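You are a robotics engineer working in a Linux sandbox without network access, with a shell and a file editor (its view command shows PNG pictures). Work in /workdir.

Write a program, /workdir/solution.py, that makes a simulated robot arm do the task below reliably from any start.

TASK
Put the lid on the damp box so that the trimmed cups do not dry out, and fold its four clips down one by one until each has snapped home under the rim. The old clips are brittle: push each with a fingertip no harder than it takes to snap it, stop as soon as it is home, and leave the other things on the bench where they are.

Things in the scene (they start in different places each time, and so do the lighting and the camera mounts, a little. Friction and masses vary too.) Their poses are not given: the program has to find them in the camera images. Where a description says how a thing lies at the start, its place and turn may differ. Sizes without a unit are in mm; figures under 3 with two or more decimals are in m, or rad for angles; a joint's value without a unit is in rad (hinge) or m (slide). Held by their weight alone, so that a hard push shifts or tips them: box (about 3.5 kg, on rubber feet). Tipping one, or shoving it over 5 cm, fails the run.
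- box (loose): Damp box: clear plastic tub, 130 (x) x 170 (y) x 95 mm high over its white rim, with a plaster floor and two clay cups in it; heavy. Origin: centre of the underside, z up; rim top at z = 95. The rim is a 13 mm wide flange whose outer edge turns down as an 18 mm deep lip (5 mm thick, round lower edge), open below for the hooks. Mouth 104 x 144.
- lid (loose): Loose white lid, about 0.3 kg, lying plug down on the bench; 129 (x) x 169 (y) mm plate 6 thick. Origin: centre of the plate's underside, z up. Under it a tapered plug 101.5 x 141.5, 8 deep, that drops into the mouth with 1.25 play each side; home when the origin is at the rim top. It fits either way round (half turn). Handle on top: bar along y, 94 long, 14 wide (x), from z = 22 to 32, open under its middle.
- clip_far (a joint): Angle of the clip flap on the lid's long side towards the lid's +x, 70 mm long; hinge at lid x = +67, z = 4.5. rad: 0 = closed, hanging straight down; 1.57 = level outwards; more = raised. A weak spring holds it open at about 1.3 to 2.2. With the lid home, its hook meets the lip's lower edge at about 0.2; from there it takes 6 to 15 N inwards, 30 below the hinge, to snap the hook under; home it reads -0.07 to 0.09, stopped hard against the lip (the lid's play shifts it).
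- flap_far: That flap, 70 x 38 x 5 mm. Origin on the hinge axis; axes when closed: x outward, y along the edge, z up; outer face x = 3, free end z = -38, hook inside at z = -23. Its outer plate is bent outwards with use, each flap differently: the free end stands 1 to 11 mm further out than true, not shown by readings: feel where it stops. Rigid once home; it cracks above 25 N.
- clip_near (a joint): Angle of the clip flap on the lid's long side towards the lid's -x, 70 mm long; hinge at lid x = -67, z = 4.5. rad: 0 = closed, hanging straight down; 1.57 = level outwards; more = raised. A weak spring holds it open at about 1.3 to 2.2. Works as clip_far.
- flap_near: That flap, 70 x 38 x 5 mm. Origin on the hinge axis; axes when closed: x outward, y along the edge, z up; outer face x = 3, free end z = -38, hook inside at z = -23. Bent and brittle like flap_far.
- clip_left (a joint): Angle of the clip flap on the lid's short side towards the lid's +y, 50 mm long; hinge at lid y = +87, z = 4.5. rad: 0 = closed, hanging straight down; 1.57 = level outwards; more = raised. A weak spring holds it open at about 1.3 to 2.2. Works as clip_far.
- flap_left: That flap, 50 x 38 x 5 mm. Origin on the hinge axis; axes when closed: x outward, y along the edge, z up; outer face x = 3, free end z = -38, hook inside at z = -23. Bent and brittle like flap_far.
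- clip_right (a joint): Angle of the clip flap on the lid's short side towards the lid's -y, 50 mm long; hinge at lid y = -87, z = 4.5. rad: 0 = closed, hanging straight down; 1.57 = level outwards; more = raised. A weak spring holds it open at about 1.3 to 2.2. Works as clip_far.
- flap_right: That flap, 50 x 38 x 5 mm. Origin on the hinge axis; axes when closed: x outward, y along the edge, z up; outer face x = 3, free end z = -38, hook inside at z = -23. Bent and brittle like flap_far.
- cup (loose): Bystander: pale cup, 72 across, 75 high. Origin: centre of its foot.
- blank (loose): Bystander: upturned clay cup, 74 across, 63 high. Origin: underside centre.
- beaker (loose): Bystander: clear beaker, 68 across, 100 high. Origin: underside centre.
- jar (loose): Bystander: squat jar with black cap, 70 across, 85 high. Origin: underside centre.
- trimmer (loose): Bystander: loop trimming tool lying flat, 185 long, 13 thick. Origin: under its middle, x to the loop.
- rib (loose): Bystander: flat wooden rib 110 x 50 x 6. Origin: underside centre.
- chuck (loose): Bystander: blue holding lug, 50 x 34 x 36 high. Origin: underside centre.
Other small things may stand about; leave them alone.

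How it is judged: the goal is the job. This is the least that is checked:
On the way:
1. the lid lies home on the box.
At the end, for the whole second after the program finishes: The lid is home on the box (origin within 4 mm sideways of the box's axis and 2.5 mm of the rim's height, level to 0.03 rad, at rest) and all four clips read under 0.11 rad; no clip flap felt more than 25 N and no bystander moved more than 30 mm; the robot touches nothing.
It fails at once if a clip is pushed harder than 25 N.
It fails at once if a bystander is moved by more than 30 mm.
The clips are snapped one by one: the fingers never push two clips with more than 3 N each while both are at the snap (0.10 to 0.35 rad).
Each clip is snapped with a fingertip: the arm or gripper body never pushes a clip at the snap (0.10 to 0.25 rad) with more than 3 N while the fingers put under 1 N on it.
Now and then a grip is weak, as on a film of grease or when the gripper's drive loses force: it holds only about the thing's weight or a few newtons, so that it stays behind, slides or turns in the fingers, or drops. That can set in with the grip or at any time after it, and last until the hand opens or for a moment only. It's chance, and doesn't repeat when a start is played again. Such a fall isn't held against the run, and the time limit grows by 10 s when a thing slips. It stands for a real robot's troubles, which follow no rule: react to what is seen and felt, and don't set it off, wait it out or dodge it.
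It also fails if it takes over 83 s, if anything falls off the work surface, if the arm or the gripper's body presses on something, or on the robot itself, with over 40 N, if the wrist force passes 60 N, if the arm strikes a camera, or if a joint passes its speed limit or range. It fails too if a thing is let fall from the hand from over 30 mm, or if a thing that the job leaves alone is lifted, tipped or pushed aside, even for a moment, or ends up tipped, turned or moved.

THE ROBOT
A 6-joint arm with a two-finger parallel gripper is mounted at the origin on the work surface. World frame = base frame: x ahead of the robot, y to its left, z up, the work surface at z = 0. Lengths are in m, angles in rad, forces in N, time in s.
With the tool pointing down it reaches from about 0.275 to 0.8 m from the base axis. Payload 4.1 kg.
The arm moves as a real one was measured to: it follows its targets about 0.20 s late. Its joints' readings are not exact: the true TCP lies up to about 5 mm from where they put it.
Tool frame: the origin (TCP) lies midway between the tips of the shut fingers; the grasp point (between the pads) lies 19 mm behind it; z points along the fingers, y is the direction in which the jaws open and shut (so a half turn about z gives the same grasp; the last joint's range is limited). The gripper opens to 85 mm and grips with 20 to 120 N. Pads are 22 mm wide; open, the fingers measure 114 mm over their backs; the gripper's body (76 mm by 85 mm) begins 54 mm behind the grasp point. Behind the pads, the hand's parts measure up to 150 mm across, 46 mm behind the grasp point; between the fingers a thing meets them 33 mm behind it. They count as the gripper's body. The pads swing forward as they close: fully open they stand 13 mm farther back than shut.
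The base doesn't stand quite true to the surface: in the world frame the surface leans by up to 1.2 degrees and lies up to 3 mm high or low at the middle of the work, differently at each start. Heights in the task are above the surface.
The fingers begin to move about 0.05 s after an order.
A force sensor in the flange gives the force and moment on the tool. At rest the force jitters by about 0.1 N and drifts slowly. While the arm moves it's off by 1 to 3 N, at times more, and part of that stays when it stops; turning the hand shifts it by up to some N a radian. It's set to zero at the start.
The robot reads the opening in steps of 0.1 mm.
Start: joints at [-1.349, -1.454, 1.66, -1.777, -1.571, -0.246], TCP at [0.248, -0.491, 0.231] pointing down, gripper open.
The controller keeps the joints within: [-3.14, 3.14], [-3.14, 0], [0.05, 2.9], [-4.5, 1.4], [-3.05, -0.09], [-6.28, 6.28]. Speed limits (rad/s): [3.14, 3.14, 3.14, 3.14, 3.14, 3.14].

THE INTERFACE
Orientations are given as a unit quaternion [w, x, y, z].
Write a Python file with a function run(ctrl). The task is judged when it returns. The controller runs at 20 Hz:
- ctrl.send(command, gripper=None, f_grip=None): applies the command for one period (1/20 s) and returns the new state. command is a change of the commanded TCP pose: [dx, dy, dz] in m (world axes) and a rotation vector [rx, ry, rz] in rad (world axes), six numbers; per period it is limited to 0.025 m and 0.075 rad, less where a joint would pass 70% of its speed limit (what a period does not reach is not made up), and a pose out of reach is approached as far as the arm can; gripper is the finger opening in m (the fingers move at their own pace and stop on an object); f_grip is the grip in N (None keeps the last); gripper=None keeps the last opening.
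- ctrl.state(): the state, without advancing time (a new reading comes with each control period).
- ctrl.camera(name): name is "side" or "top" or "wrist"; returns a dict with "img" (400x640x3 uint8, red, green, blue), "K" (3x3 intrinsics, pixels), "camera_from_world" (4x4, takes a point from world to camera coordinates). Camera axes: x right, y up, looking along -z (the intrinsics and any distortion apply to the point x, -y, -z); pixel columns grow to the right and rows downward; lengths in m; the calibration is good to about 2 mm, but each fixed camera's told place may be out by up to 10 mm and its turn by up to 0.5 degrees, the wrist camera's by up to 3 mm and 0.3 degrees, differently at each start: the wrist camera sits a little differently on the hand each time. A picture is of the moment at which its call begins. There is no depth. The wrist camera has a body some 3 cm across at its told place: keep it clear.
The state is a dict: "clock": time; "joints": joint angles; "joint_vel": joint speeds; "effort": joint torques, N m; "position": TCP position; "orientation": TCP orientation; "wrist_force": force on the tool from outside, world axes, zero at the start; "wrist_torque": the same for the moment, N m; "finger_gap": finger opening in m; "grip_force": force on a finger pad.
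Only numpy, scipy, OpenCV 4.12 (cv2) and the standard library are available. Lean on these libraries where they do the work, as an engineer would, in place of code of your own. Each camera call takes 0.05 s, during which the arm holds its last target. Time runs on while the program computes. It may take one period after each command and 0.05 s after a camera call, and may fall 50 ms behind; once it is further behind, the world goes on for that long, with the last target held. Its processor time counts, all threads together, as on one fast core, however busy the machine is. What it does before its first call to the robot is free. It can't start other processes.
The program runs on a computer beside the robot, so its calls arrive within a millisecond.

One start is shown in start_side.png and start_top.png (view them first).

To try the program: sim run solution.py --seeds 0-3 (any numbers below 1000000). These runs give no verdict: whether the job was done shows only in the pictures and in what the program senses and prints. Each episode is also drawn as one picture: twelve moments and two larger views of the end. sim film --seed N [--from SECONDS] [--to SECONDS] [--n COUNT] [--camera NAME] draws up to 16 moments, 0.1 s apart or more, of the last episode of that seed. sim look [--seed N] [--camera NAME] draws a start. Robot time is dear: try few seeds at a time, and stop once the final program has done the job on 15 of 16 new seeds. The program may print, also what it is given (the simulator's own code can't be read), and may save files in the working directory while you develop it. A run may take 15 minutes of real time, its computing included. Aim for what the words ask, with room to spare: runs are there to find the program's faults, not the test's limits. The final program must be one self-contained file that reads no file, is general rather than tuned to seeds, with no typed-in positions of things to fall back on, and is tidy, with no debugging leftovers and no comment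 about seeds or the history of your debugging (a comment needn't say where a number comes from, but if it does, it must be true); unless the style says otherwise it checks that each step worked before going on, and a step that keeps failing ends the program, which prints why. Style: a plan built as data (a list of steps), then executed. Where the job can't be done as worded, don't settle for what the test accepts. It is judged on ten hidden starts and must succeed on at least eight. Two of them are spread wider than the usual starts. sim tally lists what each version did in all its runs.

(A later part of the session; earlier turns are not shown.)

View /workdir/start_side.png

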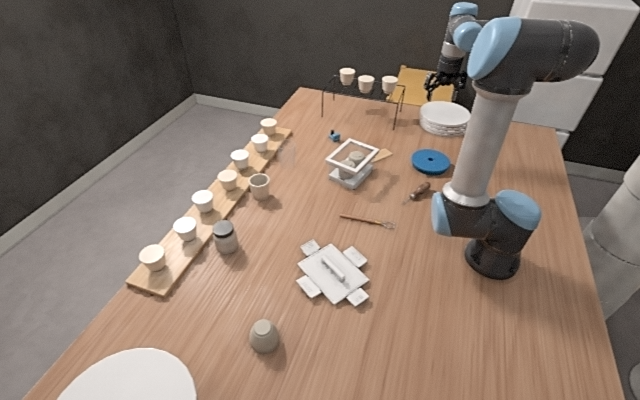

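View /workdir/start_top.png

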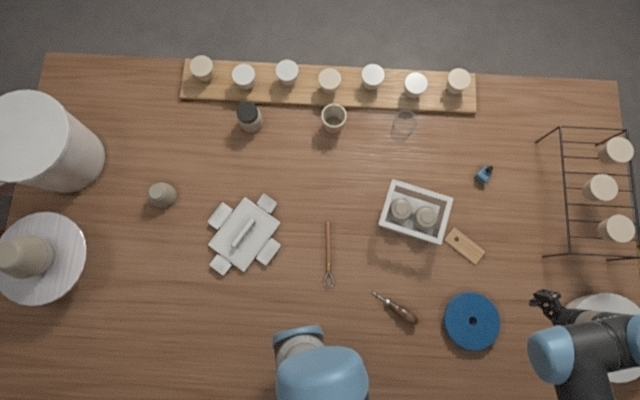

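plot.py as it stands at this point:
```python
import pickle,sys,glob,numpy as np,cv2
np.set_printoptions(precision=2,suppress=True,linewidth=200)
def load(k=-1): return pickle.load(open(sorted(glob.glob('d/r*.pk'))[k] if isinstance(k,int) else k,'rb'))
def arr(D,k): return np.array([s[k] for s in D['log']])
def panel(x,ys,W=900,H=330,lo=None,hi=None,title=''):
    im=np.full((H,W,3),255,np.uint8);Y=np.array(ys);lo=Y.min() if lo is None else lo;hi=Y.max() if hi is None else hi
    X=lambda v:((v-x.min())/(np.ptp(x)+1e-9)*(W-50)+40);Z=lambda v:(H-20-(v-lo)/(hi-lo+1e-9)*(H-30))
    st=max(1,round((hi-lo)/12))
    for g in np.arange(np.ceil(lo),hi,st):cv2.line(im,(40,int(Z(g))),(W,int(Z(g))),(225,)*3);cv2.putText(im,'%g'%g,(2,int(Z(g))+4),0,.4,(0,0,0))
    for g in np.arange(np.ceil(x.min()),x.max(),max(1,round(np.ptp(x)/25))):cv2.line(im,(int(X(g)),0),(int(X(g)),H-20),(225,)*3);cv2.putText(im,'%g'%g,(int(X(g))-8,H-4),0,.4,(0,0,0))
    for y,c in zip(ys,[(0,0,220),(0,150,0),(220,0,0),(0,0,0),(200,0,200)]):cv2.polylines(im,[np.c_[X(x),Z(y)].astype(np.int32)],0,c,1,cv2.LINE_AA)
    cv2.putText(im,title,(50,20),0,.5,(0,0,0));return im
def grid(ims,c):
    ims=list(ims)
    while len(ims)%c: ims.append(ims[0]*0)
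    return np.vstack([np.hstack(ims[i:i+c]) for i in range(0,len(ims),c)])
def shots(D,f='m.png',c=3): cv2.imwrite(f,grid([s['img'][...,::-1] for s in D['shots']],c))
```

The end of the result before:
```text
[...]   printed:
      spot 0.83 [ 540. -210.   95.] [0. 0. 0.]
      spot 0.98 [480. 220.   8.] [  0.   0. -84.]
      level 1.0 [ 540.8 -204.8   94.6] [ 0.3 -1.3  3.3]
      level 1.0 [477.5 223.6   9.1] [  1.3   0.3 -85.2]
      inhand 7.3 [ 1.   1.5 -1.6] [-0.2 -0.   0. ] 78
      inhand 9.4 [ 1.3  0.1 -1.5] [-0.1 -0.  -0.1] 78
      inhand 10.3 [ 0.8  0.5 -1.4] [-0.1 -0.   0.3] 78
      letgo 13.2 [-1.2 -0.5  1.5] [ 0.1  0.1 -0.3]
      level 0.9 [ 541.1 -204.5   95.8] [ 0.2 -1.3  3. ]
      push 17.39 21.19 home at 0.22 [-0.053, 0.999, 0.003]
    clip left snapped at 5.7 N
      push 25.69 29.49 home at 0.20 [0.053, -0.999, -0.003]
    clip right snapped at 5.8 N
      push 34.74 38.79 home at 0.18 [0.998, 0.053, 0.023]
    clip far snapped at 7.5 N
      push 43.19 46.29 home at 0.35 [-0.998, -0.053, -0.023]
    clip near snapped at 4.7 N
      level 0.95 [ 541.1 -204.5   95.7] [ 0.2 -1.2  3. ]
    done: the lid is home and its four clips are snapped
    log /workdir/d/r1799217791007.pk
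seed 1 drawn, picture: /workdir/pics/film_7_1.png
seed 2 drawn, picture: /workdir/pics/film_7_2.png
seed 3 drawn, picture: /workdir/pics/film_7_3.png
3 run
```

```bash
cd /workdir; python3 - <<'E'
from plot import *
D=load('d/r1799217857225.pk');t=arr(D,'clock');F=arr(D,'wrist_force');M=arr(D,'wrist_torque');P=arr(D,'position');C=arr(D,'cmd');G=arr(D,'finger_gap');GF=arr(D,'grip_force');ims=[]
for a,b in((5,14),(16,21),(25,29),(32,38),(42,49)):
    m=(t>a)&(t<b)
    ims.append(panel(t[m],list(F[m].T)));ims.append(panel(t[m],[G[m]*1e3,GF[m],P[m,2]*1e3-80],lo=0,hi=100))
cv2.imwrite('m.png',grid(ims,2))
print([(s['name'],round(s['s']['clock'],1)) for s in D['shots']])
D['shots']=D['shots'][2:17];shots(D,'m2.png')
E
```

View /workdir/m.png

View /workdir/m2.png

```text
[('top', 0.0), ('wrist', 1.6), ('wrist', 3.5), ('wrist', 7.0), ('wrist', 9.0), ('wrist', 9.7), ('wrist', 14.0), ('wrist', 14.7), ('wrist', 16.1), ('top', 21.6), ('wrist', 23.2), ('wrist', 24.4), ('top', 29.2), ('wrist', 30.8), ('wrist', 32.1), ('wrist', 35.2), ('top', 38.8), ('wrist', 40.4), ('wrist', 41.7), ('wrist', 44.7), ('wrist', 45.3), ('wrist', 46.1), ('wrist', 49.6), ('wrist', 85.8), ('wrist', 85.8)]
```

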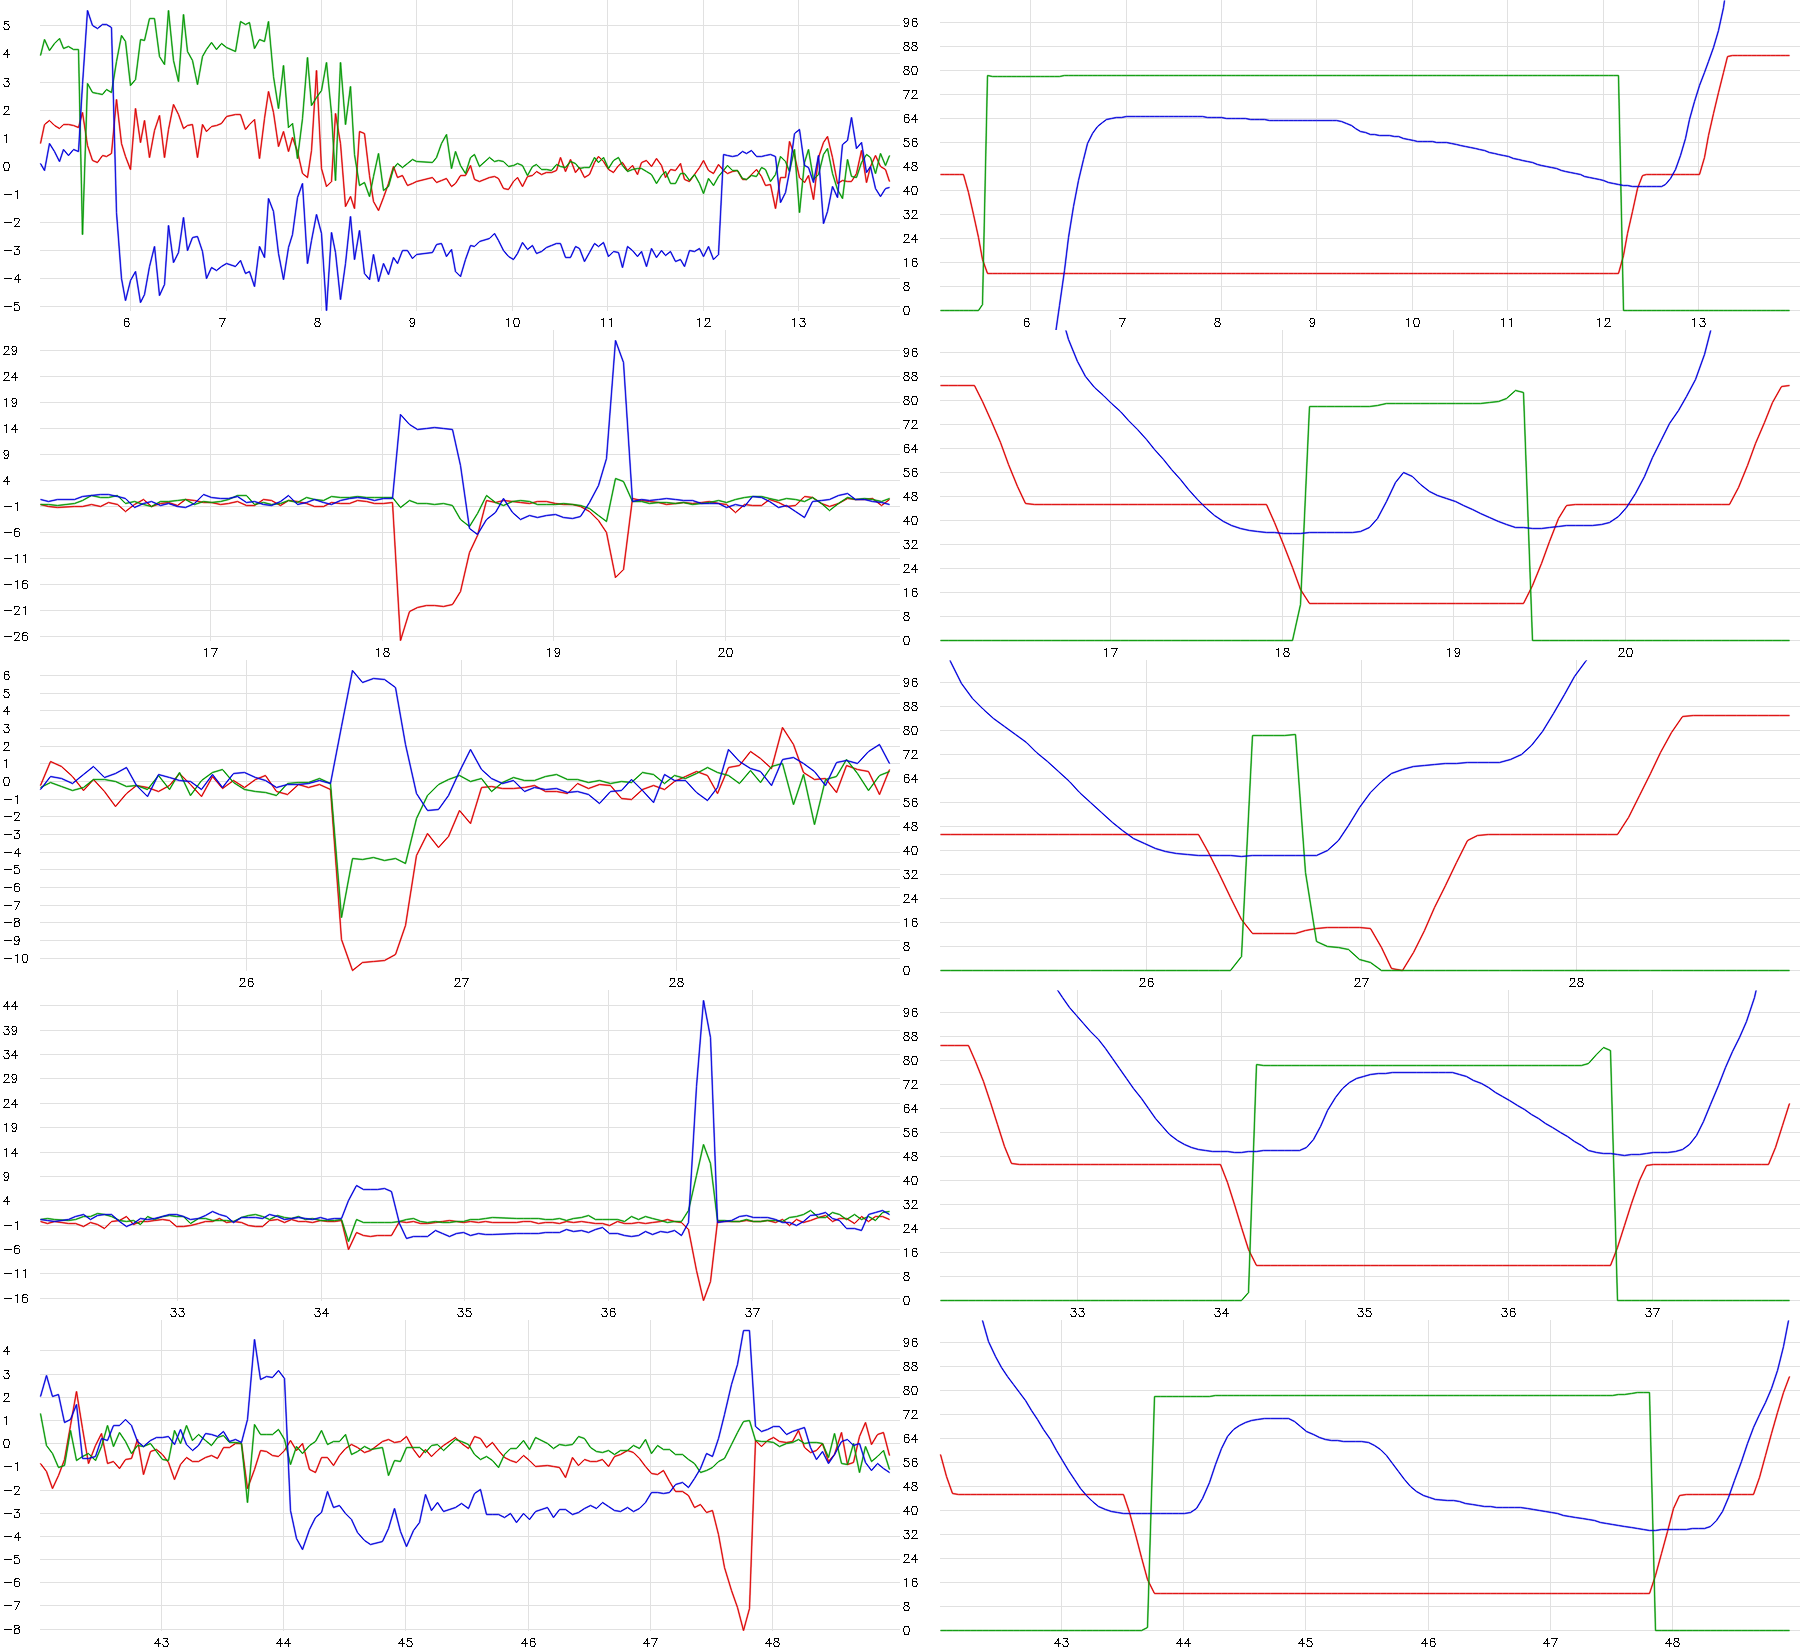

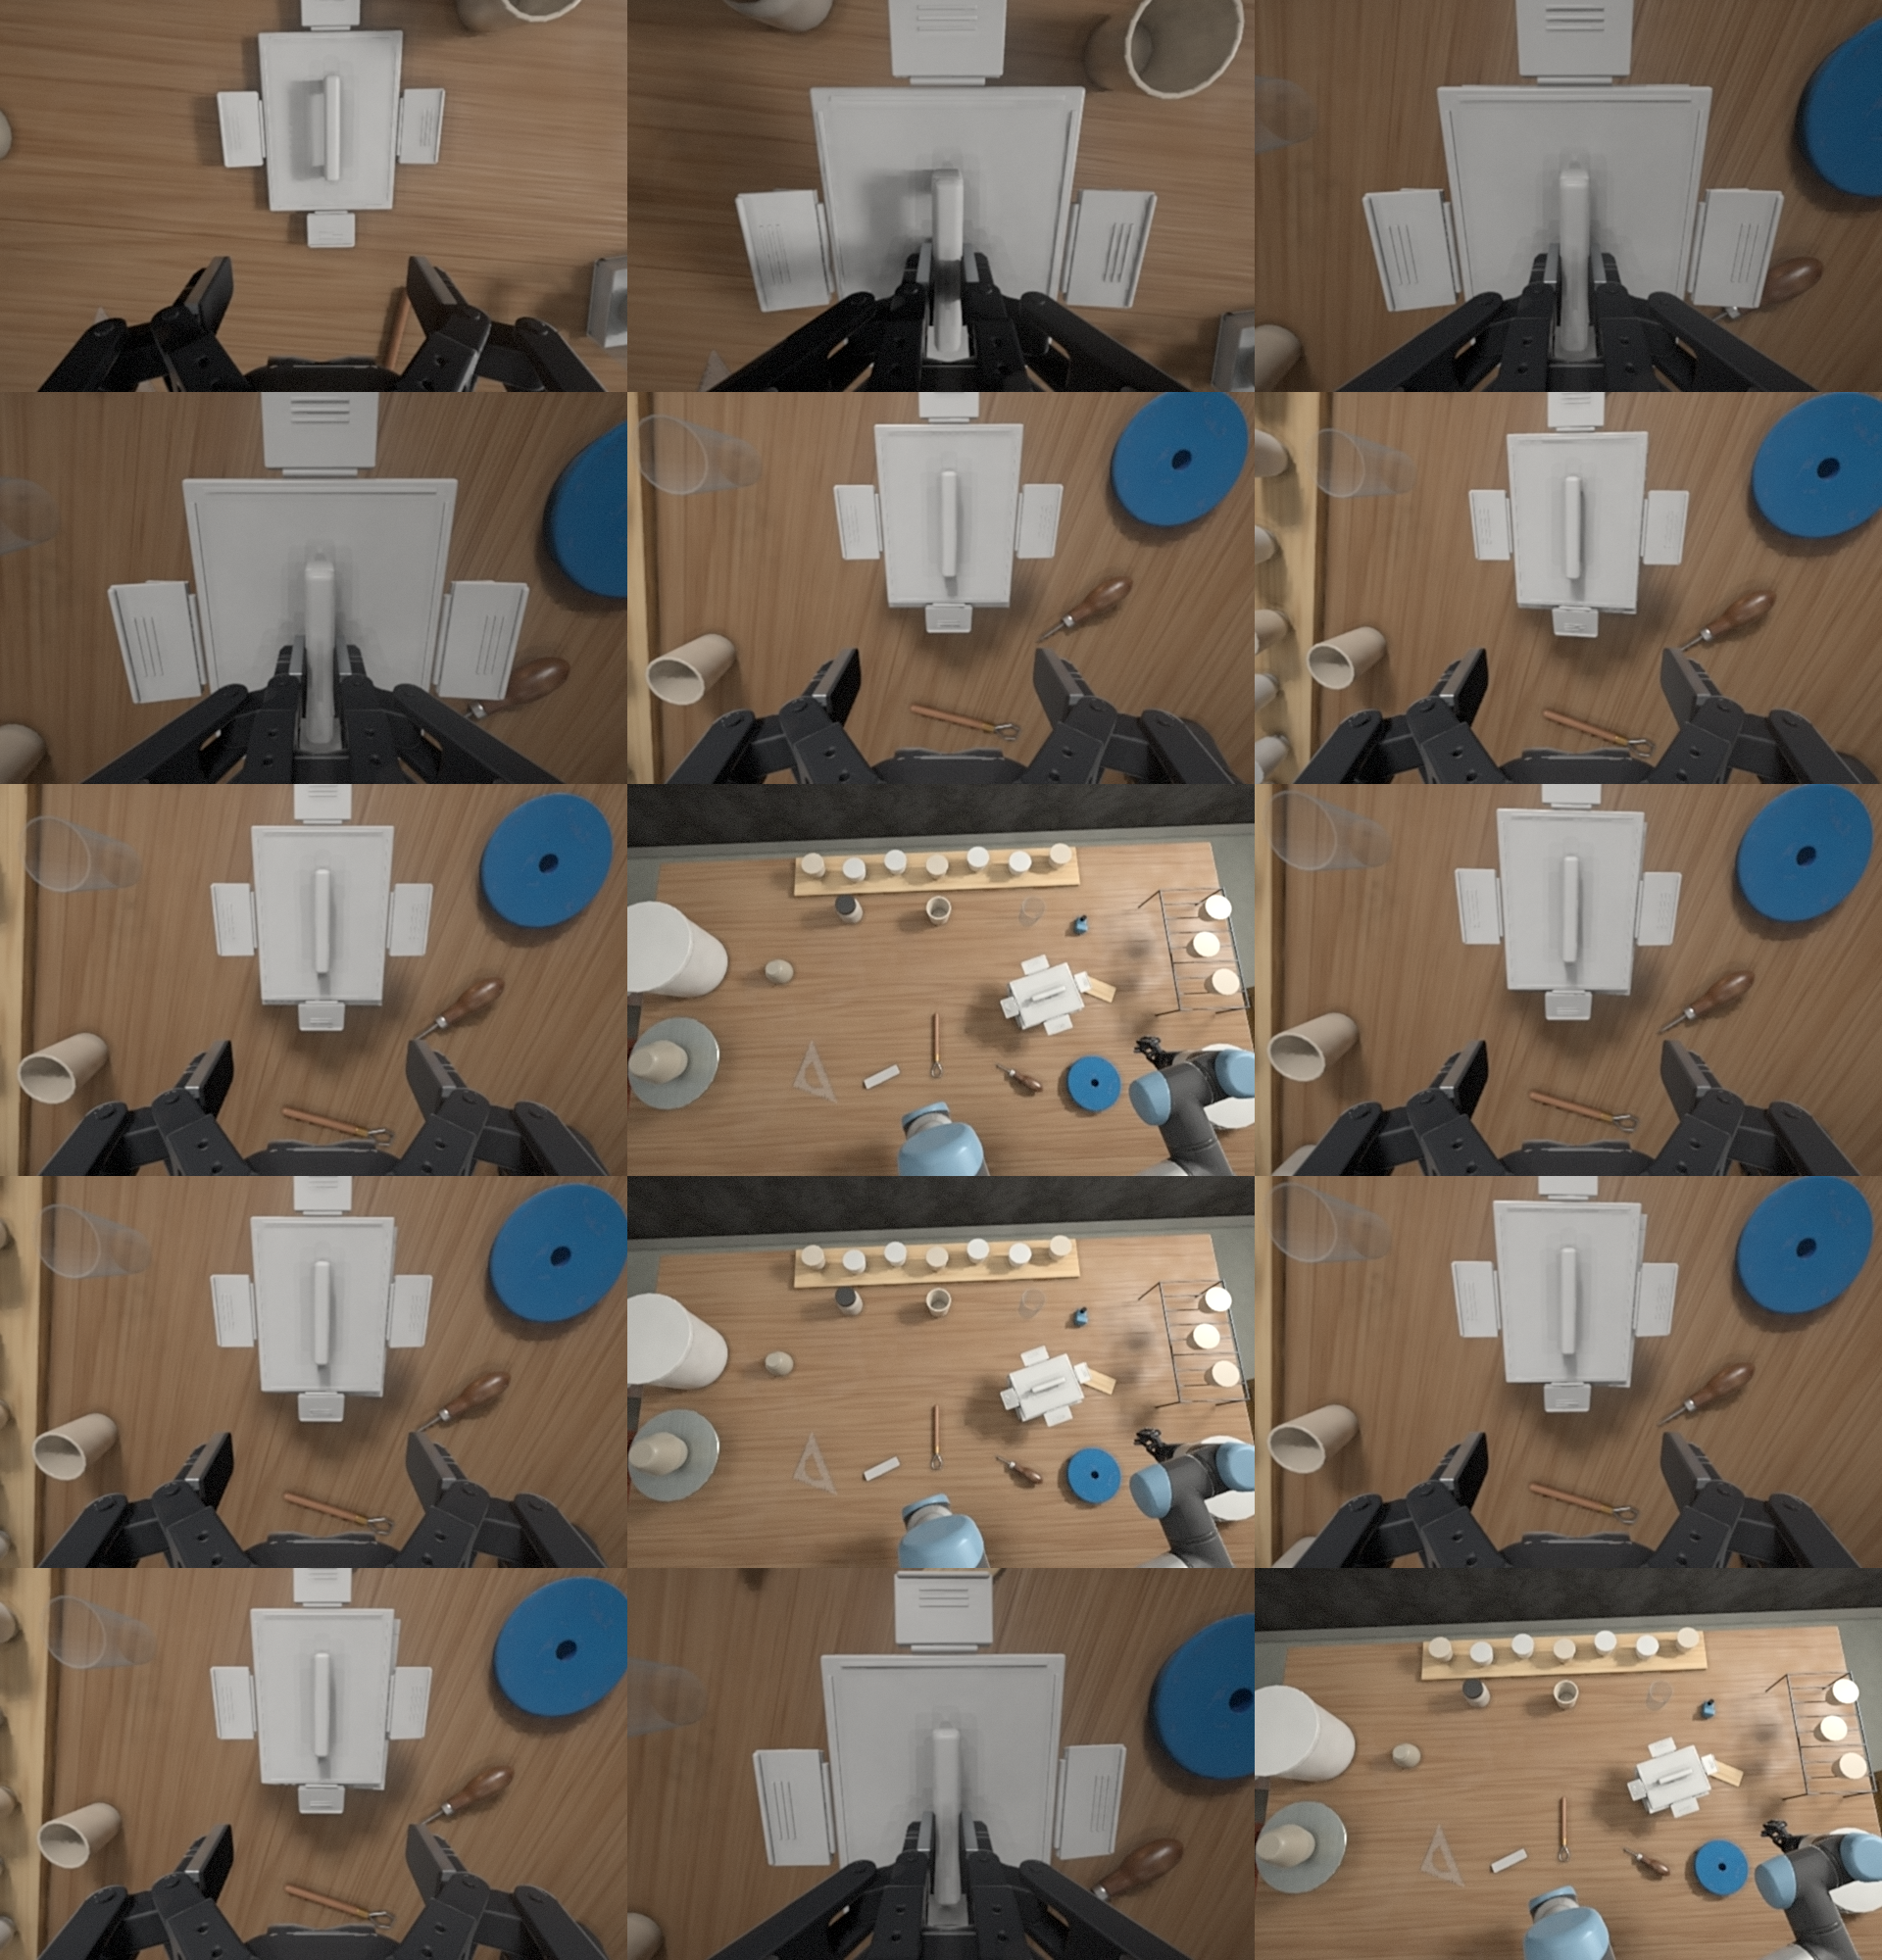

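```bash
cd /workdir; cat >> plot.py <<'E'
import re
from scipy.spatial.transform import Rotation
def pushes(txt,f='m.png'):
    ims=[]
    for blk in re.split(r'\nseed ',"\n"+txt)[1:]:
        g=re.search(r'log (\S+)',blk)
        if not g: continue
        D=load(g[1]);t=arr(D,'clock');F=arr(D,'wrist_force');M=arr(D,'wrist_torque');Q=arr(D,'orientation')
        for a,b,o in re.findall(r'push (\S+) (\S+) home at \S+ (\[.*\])',blk):
            a,b,o=float(a),float(b),np.array(eval(o));z=(t>a)&(t<a+.21);m=(t>a-.5)&(t<b+.8)
            ax=np.cross(Rotation.from_quat(Q[z][0],scalar_first=True).apply([0,0,1]),o);f_=F-F[z].mean(0)
            ims.append(panel(t[m],[f_[m]@o,np.linalg.norm(f_[m],axis=1),f_[m,2],(M-M[z].mean(0))[m]@ax/.26],470,230,-3,14,blk.split(':')[0]))
    cv2.imwrite(f,grid(ims,4))
E
cat > o1.txt <<'E'
seed 1:
      push 52.76 57.26 home at 0.07 [-0.276, 0.961, 0.01]
      push 61.86 65.71 home at 0.20 [0.276, -0.961, -0.01]
      push 70.96 75.31 home at 0.12 [0.961, 0.276, -0.013]
      push 79.76 82.71 home at 0.36 [-0.961, -0.276, 0.013]
    log /workdir/d/r1799217857225.pk
seed 2:
      push 17.45 20.95 home at 0.30 [0.236, 0.972, 0.003]
      push 25.40 29.15 home at 0.23 [-0.236, -0.972, -0.003]
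      push 34.40 37.65 home at 0.32 [0.972, -0.236, -0.005]
      push 42.00 46.05 home at 0.18 [-0.972, 0.236, 0.005]
    log /workdir/d/r1799217792304.pk
seed 3:
      push 17.39 21.19 home at 0.22 [-0.053, 0.999, 0.003]
      push 25.69 29.49 home at 0.20 [0.053, -0.999, -0.003]
      push 34.74 38.79 home at 0.18 [0.998, 0.053, 0.023]
      push 43.19 46.29 home at 0.35 [-0.998, -0.053, -0.023]
    log /workdir/d/r1799217791007.pk
E
python3 -c "
from plot import *
pushes(open('o1.txt').read())"
```

View /workdir/m.png

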